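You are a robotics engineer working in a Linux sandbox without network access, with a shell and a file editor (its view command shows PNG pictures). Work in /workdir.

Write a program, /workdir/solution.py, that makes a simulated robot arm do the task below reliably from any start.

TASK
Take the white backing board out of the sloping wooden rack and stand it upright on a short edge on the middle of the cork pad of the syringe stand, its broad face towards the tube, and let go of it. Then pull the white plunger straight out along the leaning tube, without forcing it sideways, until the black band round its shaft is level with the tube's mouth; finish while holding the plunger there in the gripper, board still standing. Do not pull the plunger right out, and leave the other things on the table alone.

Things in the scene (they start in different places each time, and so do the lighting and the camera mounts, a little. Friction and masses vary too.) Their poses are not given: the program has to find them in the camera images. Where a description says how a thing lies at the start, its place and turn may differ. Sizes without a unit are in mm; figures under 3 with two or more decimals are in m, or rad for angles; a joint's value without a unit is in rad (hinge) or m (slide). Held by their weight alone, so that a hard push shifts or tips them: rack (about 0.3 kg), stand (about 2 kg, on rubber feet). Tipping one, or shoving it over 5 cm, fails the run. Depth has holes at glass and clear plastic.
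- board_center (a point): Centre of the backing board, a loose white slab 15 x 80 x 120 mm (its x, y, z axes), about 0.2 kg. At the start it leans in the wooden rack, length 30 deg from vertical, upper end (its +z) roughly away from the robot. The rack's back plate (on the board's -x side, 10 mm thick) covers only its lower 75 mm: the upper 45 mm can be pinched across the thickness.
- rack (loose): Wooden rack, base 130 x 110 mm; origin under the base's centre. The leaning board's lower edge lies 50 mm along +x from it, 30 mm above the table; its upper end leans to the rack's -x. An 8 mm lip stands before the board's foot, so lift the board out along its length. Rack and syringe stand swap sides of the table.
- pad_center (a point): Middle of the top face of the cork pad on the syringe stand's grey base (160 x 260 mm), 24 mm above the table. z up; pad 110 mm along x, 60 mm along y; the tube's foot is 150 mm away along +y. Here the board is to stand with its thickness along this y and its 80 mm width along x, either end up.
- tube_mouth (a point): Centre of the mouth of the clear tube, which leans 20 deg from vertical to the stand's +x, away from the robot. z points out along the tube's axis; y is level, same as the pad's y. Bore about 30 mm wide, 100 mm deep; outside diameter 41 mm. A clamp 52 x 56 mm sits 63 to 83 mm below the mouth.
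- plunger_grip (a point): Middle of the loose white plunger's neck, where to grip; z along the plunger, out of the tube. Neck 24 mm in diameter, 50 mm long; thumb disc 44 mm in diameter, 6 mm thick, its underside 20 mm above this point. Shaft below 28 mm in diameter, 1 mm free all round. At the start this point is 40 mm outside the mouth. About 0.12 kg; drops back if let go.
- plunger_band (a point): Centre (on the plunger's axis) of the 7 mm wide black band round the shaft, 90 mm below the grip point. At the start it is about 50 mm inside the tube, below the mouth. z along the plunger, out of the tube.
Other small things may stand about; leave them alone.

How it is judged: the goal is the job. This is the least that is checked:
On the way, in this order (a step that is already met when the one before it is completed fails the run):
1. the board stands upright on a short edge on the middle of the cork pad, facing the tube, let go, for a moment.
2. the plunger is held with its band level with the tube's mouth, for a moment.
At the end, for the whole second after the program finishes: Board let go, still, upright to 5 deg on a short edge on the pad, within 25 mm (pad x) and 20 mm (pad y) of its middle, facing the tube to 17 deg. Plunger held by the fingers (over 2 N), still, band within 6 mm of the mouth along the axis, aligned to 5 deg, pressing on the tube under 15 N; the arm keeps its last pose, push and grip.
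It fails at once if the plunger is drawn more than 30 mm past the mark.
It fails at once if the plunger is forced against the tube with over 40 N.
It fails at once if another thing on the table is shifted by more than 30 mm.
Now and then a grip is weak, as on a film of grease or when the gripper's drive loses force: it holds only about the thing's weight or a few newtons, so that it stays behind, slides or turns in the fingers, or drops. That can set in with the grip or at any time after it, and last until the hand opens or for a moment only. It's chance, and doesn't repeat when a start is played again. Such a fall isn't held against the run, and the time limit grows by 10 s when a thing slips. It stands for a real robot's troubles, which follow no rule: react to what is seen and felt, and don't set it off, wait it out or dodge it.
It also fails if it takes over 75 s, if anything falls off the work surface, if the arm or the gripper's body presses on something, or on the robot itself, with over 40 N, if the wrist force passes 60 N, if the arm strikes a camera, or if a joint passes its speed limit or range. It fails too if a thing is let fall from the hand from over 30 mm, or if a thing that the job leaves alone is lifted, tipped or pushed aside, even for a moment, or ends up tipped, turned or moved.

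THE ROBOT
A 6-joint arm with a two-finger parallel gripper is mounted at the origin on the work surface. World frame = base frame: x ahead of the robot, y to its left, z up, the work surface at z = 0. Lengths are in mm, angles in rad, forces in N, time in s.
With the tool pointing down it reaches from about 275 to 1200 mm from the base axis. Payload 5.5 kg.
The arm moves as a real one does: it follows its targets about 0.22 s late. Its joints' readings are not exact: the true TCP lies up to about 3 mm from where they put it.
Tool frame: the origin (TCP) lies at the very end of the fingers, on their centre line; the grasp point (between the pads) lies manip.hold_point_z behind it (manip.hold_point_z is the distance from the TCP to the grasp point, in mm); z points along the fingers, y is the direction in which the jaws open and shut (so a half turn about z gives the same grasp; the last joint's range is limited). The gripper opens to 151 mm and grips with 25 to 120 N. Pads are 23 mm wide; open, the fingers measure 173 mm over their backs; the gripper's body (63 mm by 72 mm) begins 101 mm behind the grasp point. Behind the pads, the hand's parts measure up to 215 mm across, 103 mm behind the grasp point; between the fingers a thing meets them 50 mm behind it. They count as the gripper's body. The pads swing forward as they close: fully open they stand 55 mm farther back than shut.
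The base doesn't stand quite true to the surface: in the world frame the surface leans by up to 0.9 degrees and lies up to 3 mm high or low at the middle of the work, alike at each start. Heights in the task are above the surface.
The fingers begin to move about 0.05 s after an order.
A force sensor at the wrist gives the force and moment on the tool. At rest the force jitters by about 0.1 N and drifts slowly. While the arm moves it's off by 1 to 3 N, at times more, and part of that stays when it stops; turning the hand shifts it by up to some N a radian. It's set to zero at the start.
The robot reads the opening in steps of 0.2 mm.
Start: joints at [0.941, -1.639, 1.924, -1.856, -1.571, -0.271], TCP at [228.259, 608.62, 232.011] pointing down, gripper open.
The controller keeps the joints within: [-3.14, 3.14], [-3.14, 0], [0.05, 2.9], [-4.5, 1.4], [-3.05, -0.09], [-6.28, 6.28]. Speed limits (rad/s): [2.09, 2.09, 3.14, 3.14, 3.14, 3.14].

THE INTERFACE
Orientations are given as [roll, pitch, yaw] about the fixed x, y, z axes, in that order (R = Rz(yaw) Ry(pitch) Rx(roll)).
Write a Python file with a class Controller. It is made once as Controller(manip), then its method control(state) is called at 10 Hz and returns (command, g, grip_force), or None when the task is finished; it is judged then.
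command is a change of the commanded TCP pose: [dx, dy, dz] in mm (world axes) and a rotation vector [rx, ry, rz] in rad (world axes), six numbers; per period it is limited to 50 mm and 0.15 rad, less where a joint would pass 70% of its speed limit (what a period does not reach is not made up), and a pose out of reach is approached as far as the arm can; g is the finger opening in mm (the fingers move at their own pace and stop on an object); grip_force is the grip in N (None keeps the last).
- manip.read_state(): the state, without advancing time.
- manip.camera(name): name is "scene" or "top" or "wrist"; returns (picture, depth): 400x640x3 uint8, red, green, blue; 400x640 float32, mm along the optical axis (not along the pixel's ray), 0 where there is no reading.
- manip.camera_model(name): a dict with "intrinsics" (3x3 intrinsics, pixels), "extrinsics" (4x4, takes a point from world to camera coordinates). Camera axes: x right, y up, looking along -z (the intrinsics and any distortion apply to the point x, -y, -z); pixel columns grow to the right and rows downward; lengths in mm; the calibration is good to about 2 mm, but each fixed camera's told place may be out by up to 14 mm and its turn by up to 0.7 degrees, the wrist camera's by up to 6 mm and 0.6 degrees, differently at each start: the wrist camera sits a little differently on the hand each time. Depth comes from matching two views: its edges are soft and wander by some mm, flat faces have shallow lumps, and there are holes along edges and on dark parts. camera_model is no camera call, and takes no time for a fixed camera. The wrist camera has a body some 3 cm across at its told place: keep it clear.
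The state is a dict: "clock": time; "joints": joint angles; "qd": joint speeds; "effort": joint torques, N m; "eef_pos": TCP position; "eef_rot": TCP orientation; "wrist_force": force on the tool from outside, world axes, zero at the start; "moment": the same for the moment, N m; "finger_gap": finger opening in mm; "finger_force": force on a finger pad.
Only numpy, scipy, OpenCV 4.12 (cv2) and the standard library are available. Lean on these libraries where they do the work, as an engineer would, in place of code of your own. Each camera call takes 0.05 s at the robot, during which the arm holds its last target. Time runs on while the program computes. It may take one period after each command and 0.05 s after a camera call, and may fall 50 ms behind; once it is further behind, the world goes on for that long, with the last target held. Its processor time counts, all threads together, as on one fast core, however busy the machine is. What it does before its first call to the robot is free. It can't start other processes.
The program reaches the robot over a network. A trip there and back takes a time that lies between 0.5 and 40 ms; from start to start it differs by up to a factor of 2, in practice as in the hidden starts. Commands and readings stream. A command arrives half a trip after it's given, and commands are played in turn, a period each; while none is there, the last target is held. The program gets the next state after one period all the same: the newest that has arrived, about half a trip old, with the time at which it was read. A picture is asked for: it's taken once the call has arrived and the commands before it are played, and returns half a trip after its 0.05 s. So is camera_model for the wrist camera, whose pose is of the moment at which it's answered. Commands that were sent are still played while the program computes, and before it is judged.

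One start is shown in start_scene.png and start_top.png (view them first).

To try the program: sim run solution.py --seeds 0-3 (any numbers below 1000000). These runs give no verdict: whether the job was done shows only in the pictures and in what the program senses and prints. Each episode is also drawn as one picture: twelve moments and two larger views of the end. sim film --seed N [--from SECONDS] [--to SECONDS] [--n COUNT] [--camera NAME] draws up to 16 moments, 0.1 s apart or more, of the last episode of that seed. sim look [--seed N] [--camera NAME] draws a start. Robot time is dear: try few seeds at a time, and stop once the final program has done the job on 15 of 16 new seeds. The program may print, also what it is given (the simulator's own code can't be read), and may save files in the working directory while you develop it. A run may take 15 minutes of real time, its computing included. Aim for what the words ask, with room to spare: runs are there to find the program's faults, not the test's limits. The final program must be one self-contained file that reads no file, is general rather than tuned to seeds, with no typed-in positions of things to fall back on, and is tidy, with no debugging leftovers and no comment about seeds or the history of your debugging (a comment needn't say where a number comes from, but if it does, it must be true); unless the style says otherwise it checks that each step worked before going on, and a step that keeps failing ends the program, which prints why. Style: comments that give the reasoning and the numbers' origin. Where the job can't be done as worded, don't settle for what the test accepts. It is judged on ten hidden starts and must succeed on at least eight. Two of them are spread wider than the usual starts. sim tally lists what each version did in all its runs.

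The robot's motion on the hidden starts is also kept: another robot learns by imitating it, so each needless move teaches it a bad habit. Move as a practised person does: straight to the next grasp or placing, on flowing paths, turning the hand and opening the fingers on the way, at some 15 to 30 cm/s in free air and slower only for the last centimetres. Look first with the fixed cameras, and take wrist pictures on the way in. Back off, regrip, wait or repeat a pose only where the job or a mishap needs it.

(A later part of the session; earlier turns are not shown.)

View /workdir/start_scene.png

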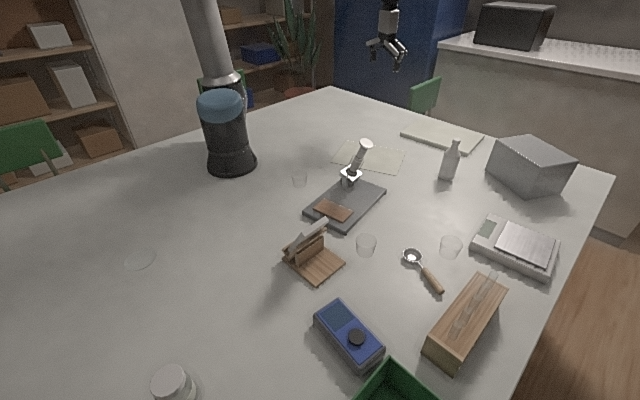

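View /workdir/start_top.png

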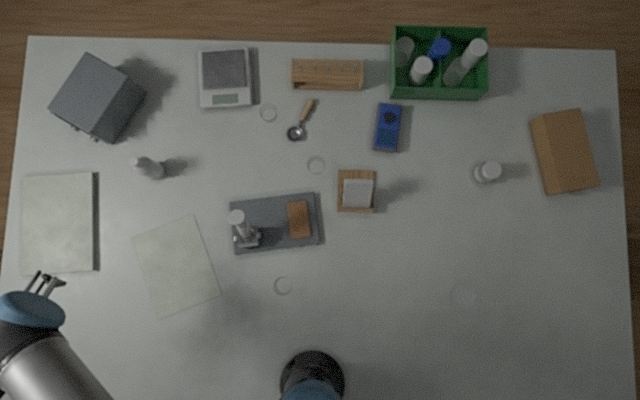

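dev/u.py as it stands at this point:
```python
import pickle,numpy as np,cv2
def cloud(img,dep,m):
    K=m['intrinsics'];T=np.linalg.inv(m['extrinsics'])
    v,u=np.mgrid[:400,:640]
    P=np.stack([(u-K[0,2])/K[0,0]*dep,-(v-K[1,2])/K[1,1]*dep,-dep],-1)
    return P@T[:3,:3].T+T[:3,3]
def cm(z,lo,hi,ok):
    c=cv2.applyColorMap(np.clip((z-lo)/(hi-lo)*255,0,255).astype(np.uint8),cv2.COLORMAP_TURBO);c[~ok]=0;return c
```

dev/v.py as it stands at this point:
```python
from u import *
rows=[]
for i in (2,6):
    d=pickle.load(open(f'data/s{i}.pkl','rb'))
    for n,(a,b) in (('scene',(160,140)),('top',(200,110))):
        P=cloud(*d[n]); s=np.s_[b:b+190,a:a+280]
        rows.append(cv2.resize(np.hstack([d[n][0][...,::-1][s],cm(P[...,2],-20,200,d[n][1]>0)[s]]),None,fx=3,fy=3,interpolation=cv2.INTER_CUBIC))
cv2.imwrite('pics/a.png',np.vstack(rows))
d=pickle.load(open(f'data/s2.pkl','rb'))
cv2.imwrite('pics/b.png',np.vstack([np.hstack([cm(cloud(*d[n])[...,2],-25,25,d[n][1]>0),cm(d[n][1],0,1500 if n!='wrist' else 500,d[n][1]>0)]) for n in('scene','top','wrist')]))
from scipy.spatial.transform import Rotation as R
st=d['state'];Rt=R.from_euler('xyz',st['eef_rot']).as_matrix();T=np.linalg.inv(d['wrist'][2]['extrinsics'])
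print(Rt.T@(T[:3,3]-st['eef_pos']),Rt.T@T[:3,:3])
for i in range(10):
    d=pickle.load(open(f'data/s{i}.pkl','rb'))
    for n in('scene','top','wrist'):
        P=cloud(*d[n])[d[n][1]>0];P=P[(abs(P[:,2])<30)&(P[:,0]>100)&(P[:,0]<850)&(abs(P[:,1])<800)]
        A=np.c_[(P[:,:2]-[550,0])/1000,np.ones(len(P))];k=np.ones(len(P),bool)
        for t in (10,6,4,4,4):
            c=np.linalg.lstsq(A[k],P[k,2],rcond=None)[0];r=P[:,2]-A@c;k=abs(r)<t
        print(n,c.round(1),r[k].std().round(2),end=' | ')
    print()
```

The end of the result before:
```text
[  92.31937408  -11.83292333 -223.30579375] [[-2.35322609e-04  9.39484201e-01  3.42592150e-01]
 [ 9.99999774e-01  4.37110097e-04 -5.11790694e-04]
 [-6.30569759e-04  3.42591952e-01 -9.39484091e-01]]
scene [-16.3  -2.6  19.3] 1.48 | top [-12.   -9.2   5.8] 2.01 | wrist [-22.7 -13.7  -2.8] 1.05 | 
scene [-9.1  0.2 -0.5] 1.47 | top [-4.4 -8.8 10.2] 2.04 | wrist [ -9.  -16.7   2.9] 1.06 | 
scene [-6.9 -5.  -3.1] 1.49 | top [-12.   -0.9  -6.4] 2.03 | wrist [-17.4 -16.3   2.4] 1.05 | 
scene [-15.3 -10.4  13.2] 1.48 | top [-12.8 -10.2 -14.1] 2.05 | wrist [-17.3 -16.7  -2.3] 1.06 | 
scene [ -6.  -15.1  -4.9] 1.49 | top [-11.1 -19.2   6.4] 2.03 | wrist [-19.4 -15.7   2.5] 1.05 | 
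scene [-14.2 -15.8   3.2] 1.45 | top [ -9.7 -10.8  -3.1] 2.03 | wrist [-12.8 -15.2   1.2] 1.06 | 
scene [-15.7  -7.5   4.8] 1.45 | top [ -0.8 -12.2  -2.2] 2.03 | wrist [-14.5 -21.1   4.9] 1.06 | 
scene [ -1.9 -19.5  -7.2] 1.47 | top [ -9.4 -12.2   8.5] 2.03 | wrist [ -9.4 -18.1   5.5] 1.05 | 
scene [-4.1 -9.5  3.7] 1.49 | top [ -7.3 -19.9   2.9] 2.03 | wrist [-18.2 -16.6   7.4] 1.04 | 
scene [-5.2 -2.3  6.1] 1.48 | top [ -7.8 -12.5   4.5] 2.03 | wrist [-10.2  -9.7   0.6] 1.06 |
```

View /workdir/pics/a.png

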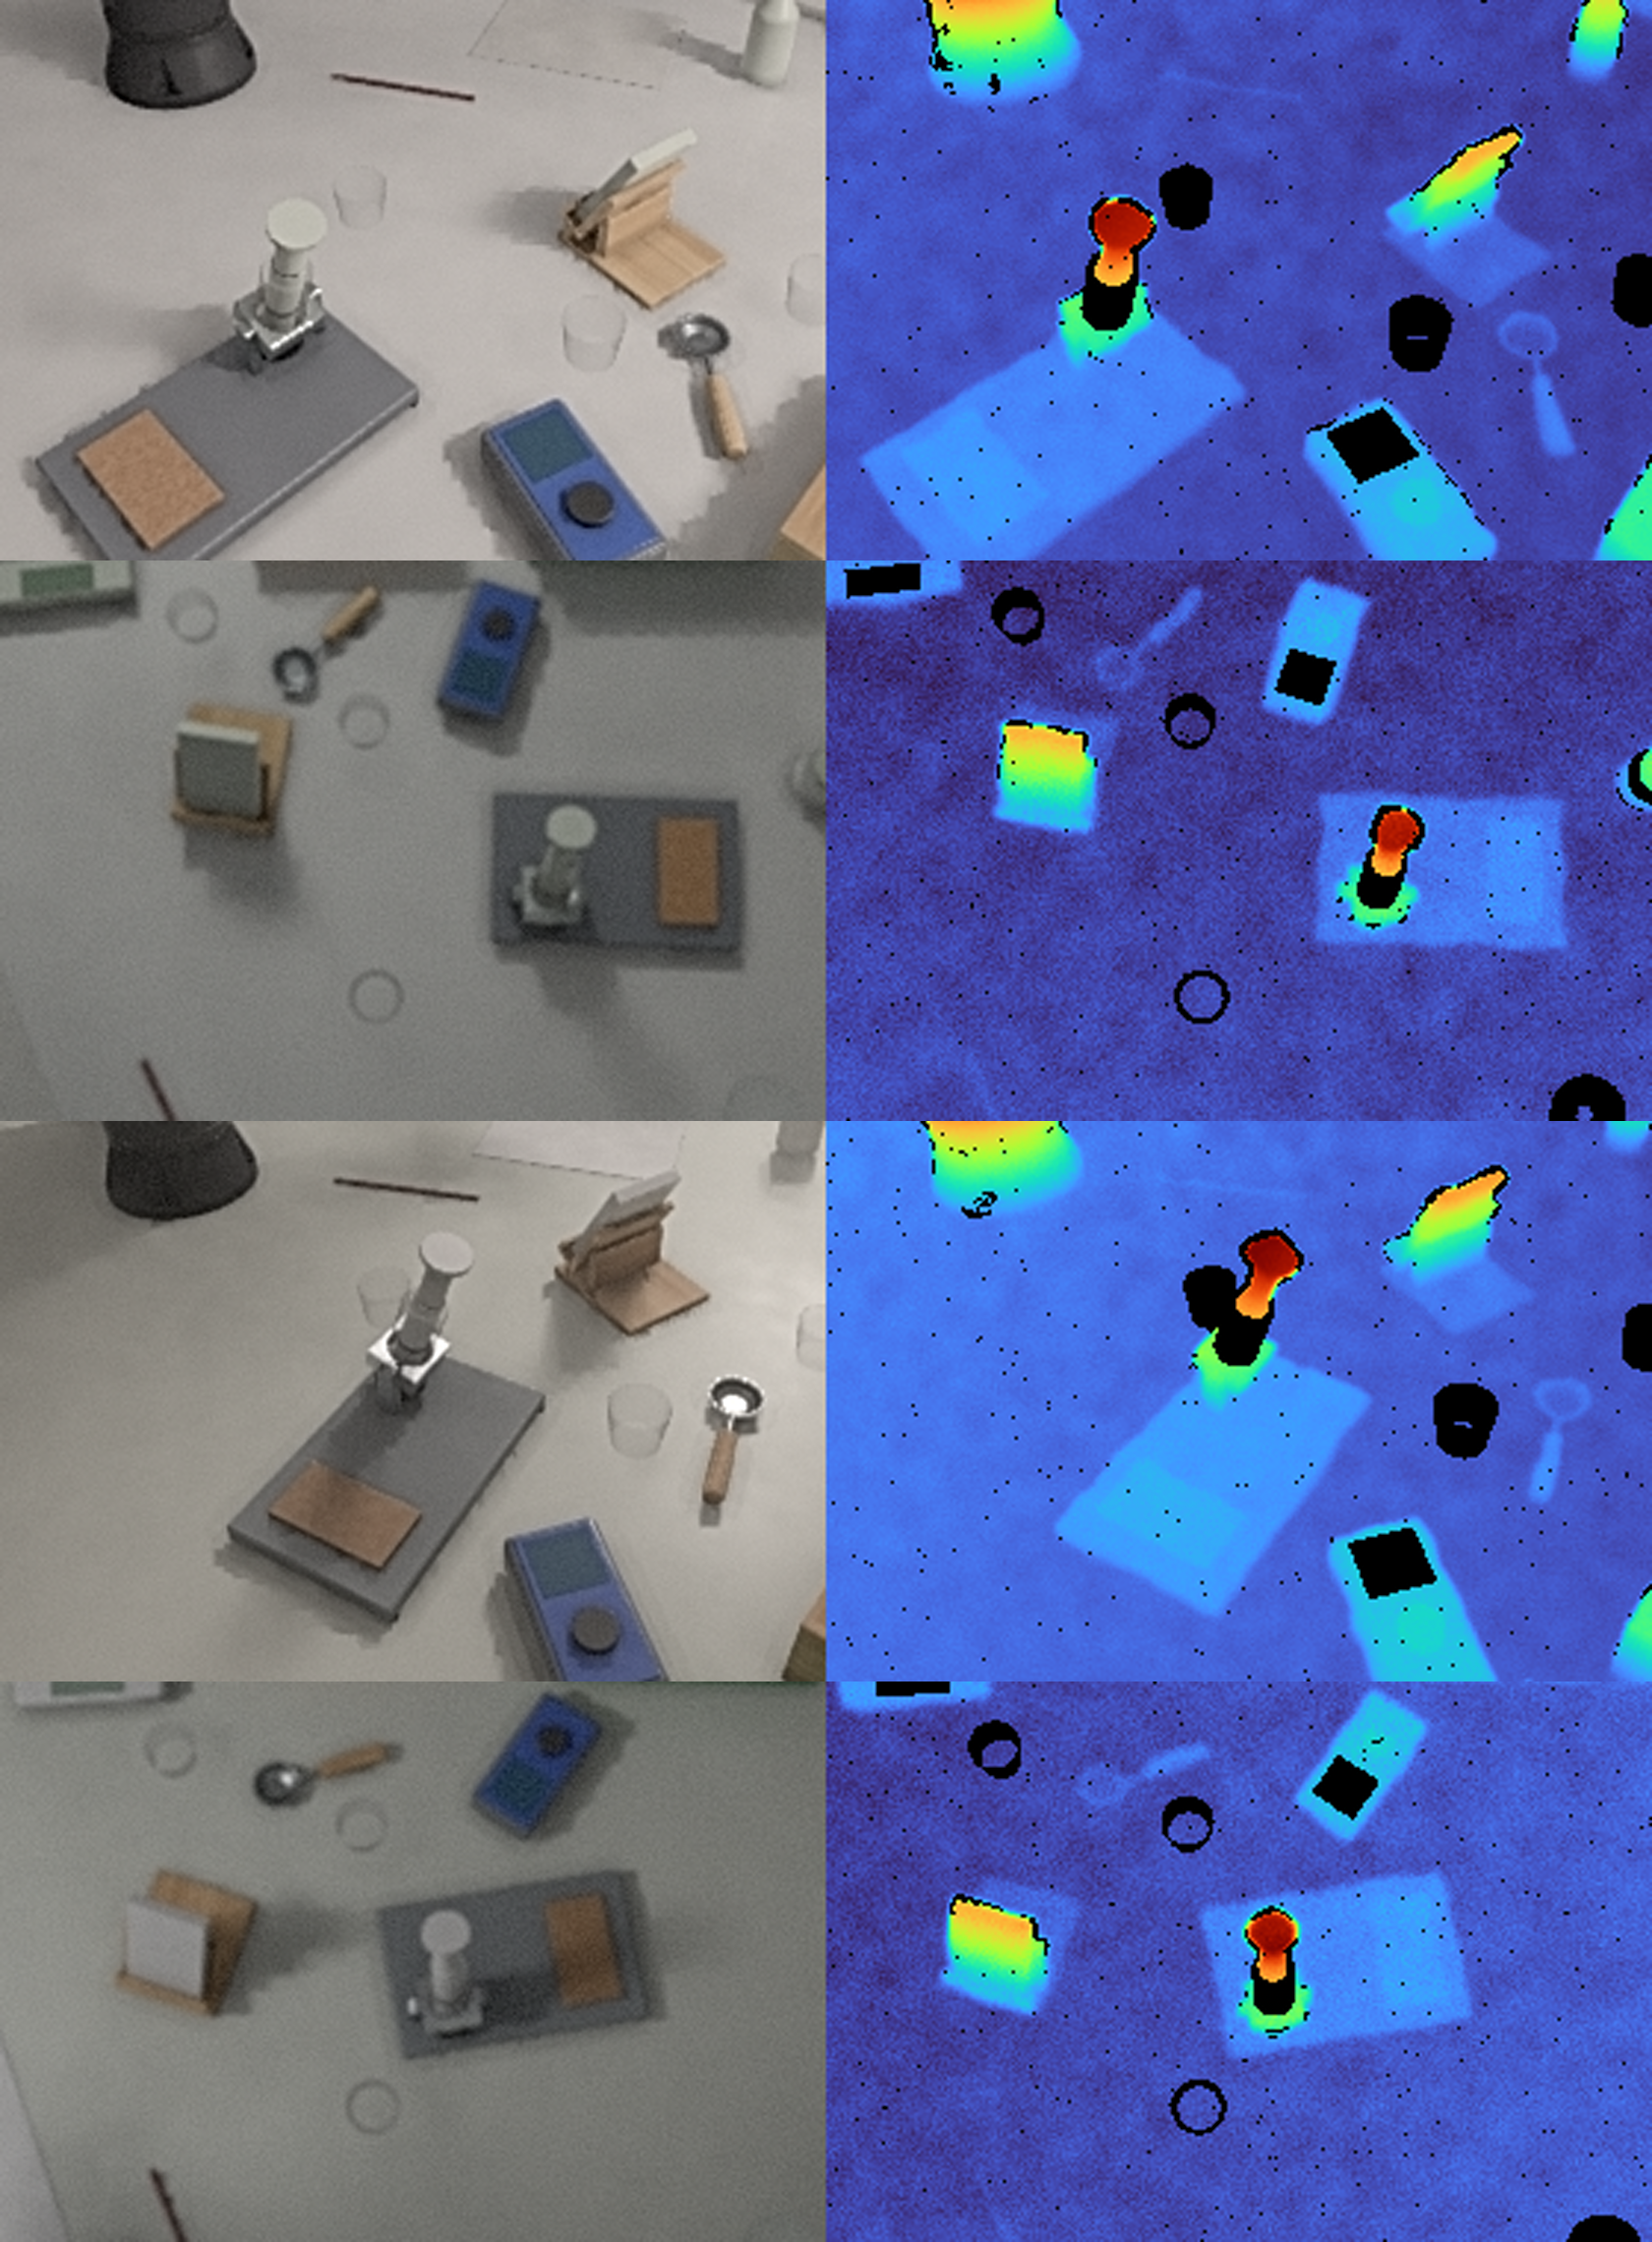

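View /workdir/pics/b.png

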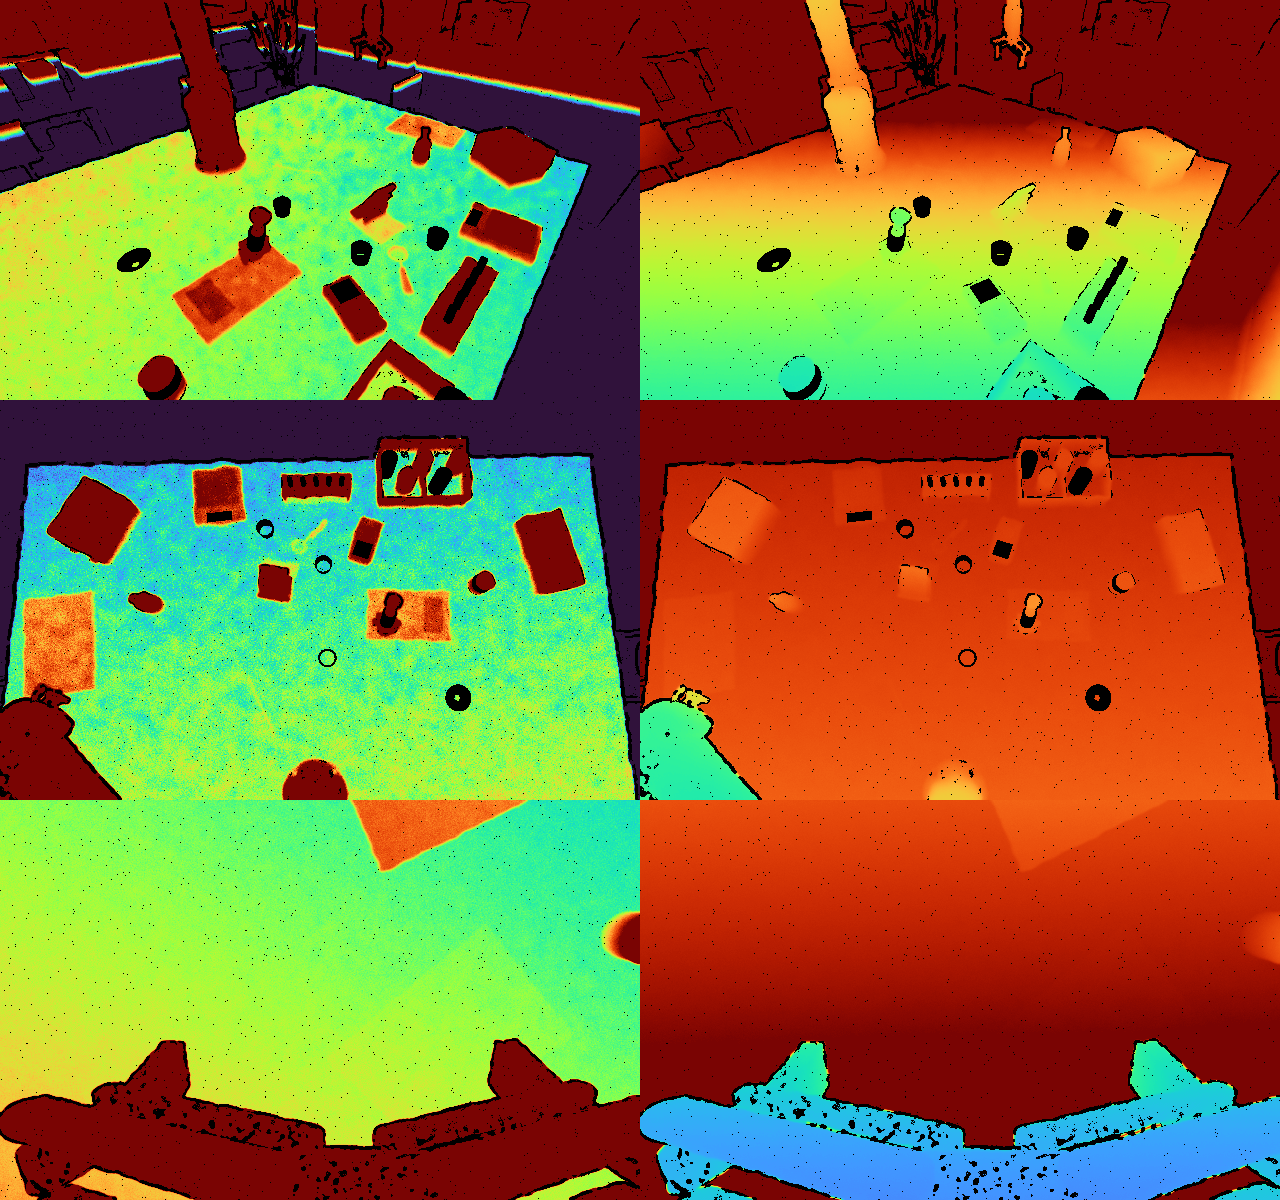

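```bash
cd /workdir; cat > dev/kin.py <<'E'
import numpy as np
def fk(q,tool=0,all=False):
    d=[180.7,0,0,174.15,119.85,116.55+tool];a=[0,-612.7,-571.55,0,0,0];al=[np.pi/2,0,0,np.pi/2,-np.pi/2,0]
    T=np.diag([-1.,-1,1,1]);o=[]
    for i in range(6):
        c,s,ca,sa=np.cos(q[i]),np.sin(q[i]),np.cos(al[i]),np.sin(al[i])
        T=T@np.array([[c,-s*ca,s*sa,a[i]*c],[s,c*ca,-c*sa,a[i]*s],[0,sa,ca,d[i]],[0,0,0,1]]);o.append(T)
    return o if all else T
if __name__=='__main__': print(fk([0.94099289,-1.63870377,1.92421359,-1.85629733,-1.57080095,-0.2710188]).round(3))
E
python3 dev/kin.py
cat > dev/ex1.py <<'E'
import numpy as np, pickle
from scipy.spatial.transform import Rotation as R
class Controller:
    def __init__(s, m): s.m=m; s.g=151; s.gen=None; s.log=[]; s.pics=[]
    def move(s,p,Rm,T):
        p0,R0=s.p.copy(),s.R; w=(Rm*R0.inv()).as_rotvec(); n=int(T*10)
        for i in range(1,n+1):
            t=i/n; f=t*t*(3-2*t); pn=p0+(p-p0)*f; Rn=R.from_rotvec(w*f)*R0
            c=np.r_[pn-s.p,(Rn*s.R.inv()).as_rotvec()]; s.p,s.R=pn,Rn; yield c
    def wait(s,n):
        for i in range(n): yield np.zeros(6)
    def snap(s,names):
        d={'state':s.m.read_state()}
        for n in names: d[n]=s.m.camera(n)+(s.m.camera_model(n),)
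        s.pics.append(d)
    def run(s):
        s.snap(['wrist'])
        yield from s.move(np.array([600,200,380.]),R.from_euler('xyz',[np.pi,0,0.4]),2.2)
        yield from s.move(np.array([800,-300,440.]),R.from_euler('xyz',[np.pi,0,-0.8+np.pi]),3.)
        for g in (151,100,80,60,44,24,15,0):
            s.g=g; yield from s.wait(8); s.snap(['scene','wrist'])
        s.g=151; yield from s.wait(12)
    def control(s, st):
        s.st=st
        if s.gen is None: s.p=st['eef_pos'].copy(); s.R=R.from_euler('xyz',st['eef_rot']); s.gen=s.run()
        c=next(s.gen,None); s.log.append((st,s.p.copy(),s.g))
        if c is None: pickle.dump((s.log,s.pics),open('/workdir/data/ex1.pkl','wb')); return None
        return c,s.g,40
E
sim run dev/ex1.py --seeds 0-0
cat > dev/v.py <<'E'
from u import *
log,pics=pickle.load(open('data/ex1.pkl','rb'))
for st,p,g in log[::2]: print(round(st['clock'],3),(st['eef_pos']-p).round(1),g,st['finger_gap'],st['finger_force'],st['wrist_force'].round(1))
im=[cv2.resize(d['scene'][0][0:240,190:450,::-1],None,fx=2,fy=2,interpolation=cv2.INTER_CUBIC) for d in pics[1:]]
cv2.imwrite('pics/a.png',np.vstack([np.hstack(im[:4]),np.hstack(im[4:])]))
im=[d['wrist'][0][...,::-1] for d in pics]
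cv2.imwrite('pics/b.png',np.vstack([np.hstack(im[i:i+3]) for i in (0,3,6)]))
E
python3 dev/v.py
```

View /workdir/pics/a.png

View /workdir/pics/b.png

```text
[[ 9.36000e-01 -3.51000e-01 -0.00000e+00  2.28372e+02]
 [-3.51000e-01 -9.36000e-01 -0.00000e+00  6.09024e+02]
 [ 0.00000e+00  0.00000e+00 -1.00000e+00  5.14462e+02]
 [ 0.00000e+00  0.00000e+00  0.00000e+00  1.00000e+00]]
seed 0: ran (15.46 s)
  peaks (forces smoothed over 0.04 s; joint_speed as a share of its limit): {'wrist_N': 1.07, 'joint_speed': 0.4}
seed 0 drawn, picture: /workdir/pics/film_11_0.png
1 run
0.0 [-2.2  2.5 -0.9] 151 150.72 0.0 [0. 0. 0.]
0.283 [-18.1  19.9  -7.2] 151 150.72 0.0 [-0.3 -0.  -0.2]
0.483 [-39.6  43.5 -15.8] 151 150.72 0.0 [-0.5  0.7 -0.1]
0.683 [-57.9  64.3 -23.2] 151 150.72 0.0 [-1.9  1.1 -0. ]
0.883 [-70.9  79.5 -28.5] 151 150.72 0.0 [-1.2 -0.1 -0.8]
1.083 [-78.5  88.8 -31.7] 151 150.72 0.0 [-0.4  1.5  0.3]
1.283 [-80.8  92.1 -32.8] 151 150.72 0.0 [-1.1  0.3  0.2]
1.483 [-77.9  89.1 -31.7] 151 150.72 0.0 [0.7 0.4 0.6]
1.683 [-69.6  79.8 -28.3] 151 150.72 0.0 [ 0.2 -0.4 -0.2]
1.883 [-55.9  64.1 -22.7] 151 150.72 0.0 [ 1.1 -0.8 -0.2]
2.083 [-36.7  42.1 -14.8] 151 150.72 0.0 [ 0.7 -0.8  0.1]
2.283 [-14.9  18.1  -5.9] 151 150.72 0.0 [ 1.6 -0.3  0.5]
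2.483 [-8.5 17.1 -2.9] 151 150.72 0.0 [ 0.4 -0.5 -0.1]
2.683 [-12.6  30.9  -3.9] 151 150.72 0.0 [ 0.1  0.3 -0.5]
2.883 [-18.3  46.1  -5.5] 151 150.72 0.0 [ 0.2 -0.3  0. ]
3.083 [-23.4  59.2  -7.1] 151 150.72 0.0 [0.7 1.3 0.5]
3.283 [-27.3  69.5  -8.3] 151 150.72 0.0 [ 0.6 -0.1 -0.3]
3.483 [-30.   76.9  -9.1] 151 150.72 0.0 [ 0.1  1.2 -0.5]
3.683 [-31.6  81.4  -9.6] 151 150.72 0.0 [ 0.  -0.1  0.2]
3.883 [-32.1  82.8  -9.7] 151 150.72 0.0 [ 0.6  0.1 -0.3]
4.083 [-31.4  81.3  -9.4] 151 150.72 0.0 [ 0.2 -1.   0.2]
4.283 [-29.7  76.7  -8.8] 151 150.72 0.0 [-0.3 -0.1  0.1]
4.483 [-26.8  69.1  -7.9] 151 150.72 0.0 [-0.5  0.4 -0.7]
4.683 [-22.7  58.6  -6.7] 151 150.72 0.0 [-0.9 -1.9  0.5]
4.883 [-17.5  45.1  -5.2] 151 150.72 0.0 [-0.  -1.2  0.5]
5.083 [-11.2  28.6  -3.3] 151 150.72 0.0 [-0.5 -0.6 -0.9]
5.283 [-4.3 11.  -1.3] 151 150.72 0.0 [-0.1 -1.1 -0.2]
5.483 [-0.9  2.4 -0.4] 151 150.72 0.0 [-0.7 -0.7 -0. ]
5.683 [-0.2  0.4 -0.1] 151 150.72 0.0 [-0.6 -0.1  0.1]
5.883 [-0.   0.1 -0. ] 151 150.72 0.0 [-0.7 -0.2  0. ]
6.083 [-0.  0. -0.] 100 150.72 0.0 [-0.7 -0.1 -0.2]
6.433 [-0.  0.  0.] 100 136.512 0.0 [-0.7 -0.1 -0.1]
6.633 [-0.  0.  0.] 100 103.29599999999999 0.0 [-0.7 -0.  -0.1]
6.833 [-0.  0.  0.] 100 100.032 0.0 [-0.8  0.  -0. ]
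7.033 [-0. -0.  0.] 80 100.032 0.0 [-0.6 -0.2 -0.1]
7.392 [-0.  0.  0.] 80 81.024 0.0 [-0.7 -0.1 -0.2]
7.592 [0. 0. 0.] 80 80.064 0.0 [-0.7 -0.1 -0.1]
7.792 [-0.  0.  0.] 80 80.064 0.0 [-0.6 -0.1 -0.2]
7.992 [-0. -0.  0.] 60 80.064 0.0 [-0.7 -0.1 -0.1]
8.35 [-0.  0. -0.] 60 60.864000000000004 0.0 [-0.7 -0.2 -0.1]
8.55 [0. 0. 0.] 60 59.903999999999996 0.0 [-0.7 -0.1 -0.1]
8.75 [0. 0. 0.] 60 59.903999999999996 0.0 [-0.7 -0.1 -0.1]
8.95 [-0. -0.  0.] 44 59.903999999999996 0.0 [-0.7 -0.1 -0. ]
9.308 [-0.  0.  0.] 44 44.16 0.0 [-0.7 -0.2 -0.1]
9.508 [-0.  0.  0.] 44 43.968 0.0 [-0.6 -0.1 -0.1]
9.708 [-0.  0. -0.] 44 43.968 0.0 [-0.6 -0.1 -0.1]
9.908 [0. 0. 0.] 24 43.968 0.0 [-0.7 -0.2 -0.1]
10.267 [-0.  0. -0.] 24 24.96 0.0 [-0.7 -0.1 -0.1]
10.467 [-0.  0. -0.] 24 24.0 0.0 [-0.6 -0.1 -0. ]
10.667 [0. 0. 0.] 24 24.0 0.0 [-0.6 -0.1 -0. ]
10.867 [0. 0. 0.] 15 24.0 0.0 [-0.6 -0.2 -0. ]
11.225 [0. 0. 0.] 15 14.975999999999999 0.0 [-0.6 -0.2 -0. ]
11.425 [-0.  0.  0.] 15 14.975999999999999 0.0 [-0.6 -0.2 -0. ]
11.625 [-0.  0.  0.] 15 14.975999999999999 0.0 [-0.7 -0.2  0. ]
11.825 [ 0.  0. -0.] 0 14.975999999999999 0.0 [-0.6 -0.2  0.1]
12.183 [-0.  0.  0.] 0 0.192 0.0 [-0.7 -0.1 -0. ]
12.383 [0. 0. 0.] 0 -0.0 0.0 [-0.7 -0.1 -0.1]
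12.583 [ 0.  0. -0.] 0 0.0 0.0 [-0.6 -0.1 -0.1]
12.783 [0. 0. 0.] 151 0.0 0.0 [-0.7 -0.1 -0. ]
13.142 [0. 0. 0.] 151 19.584 0.0 [-0.6 -0.1  0.1]
13.342 [-0.  0. -0.] 151 51.647999999999996 0.0 [-0.7 -0.1  0.1]
13.542 [0. 0. 0.] 151 83.712 0.0 [-0.8 -0.2  0.2]
13.742 [ 0.  0. -0.] 151 115.584 0.0 [-0.6 -0.1  0.3]
13.942 [-0.  0.  0.] 151 144.00000000000003 0.0 [-0.7 -0.1 -0. ]
14.142 [0. 0. 0.] 151 150.72 0.0 [-0.6 -0.2 -0.2]
```

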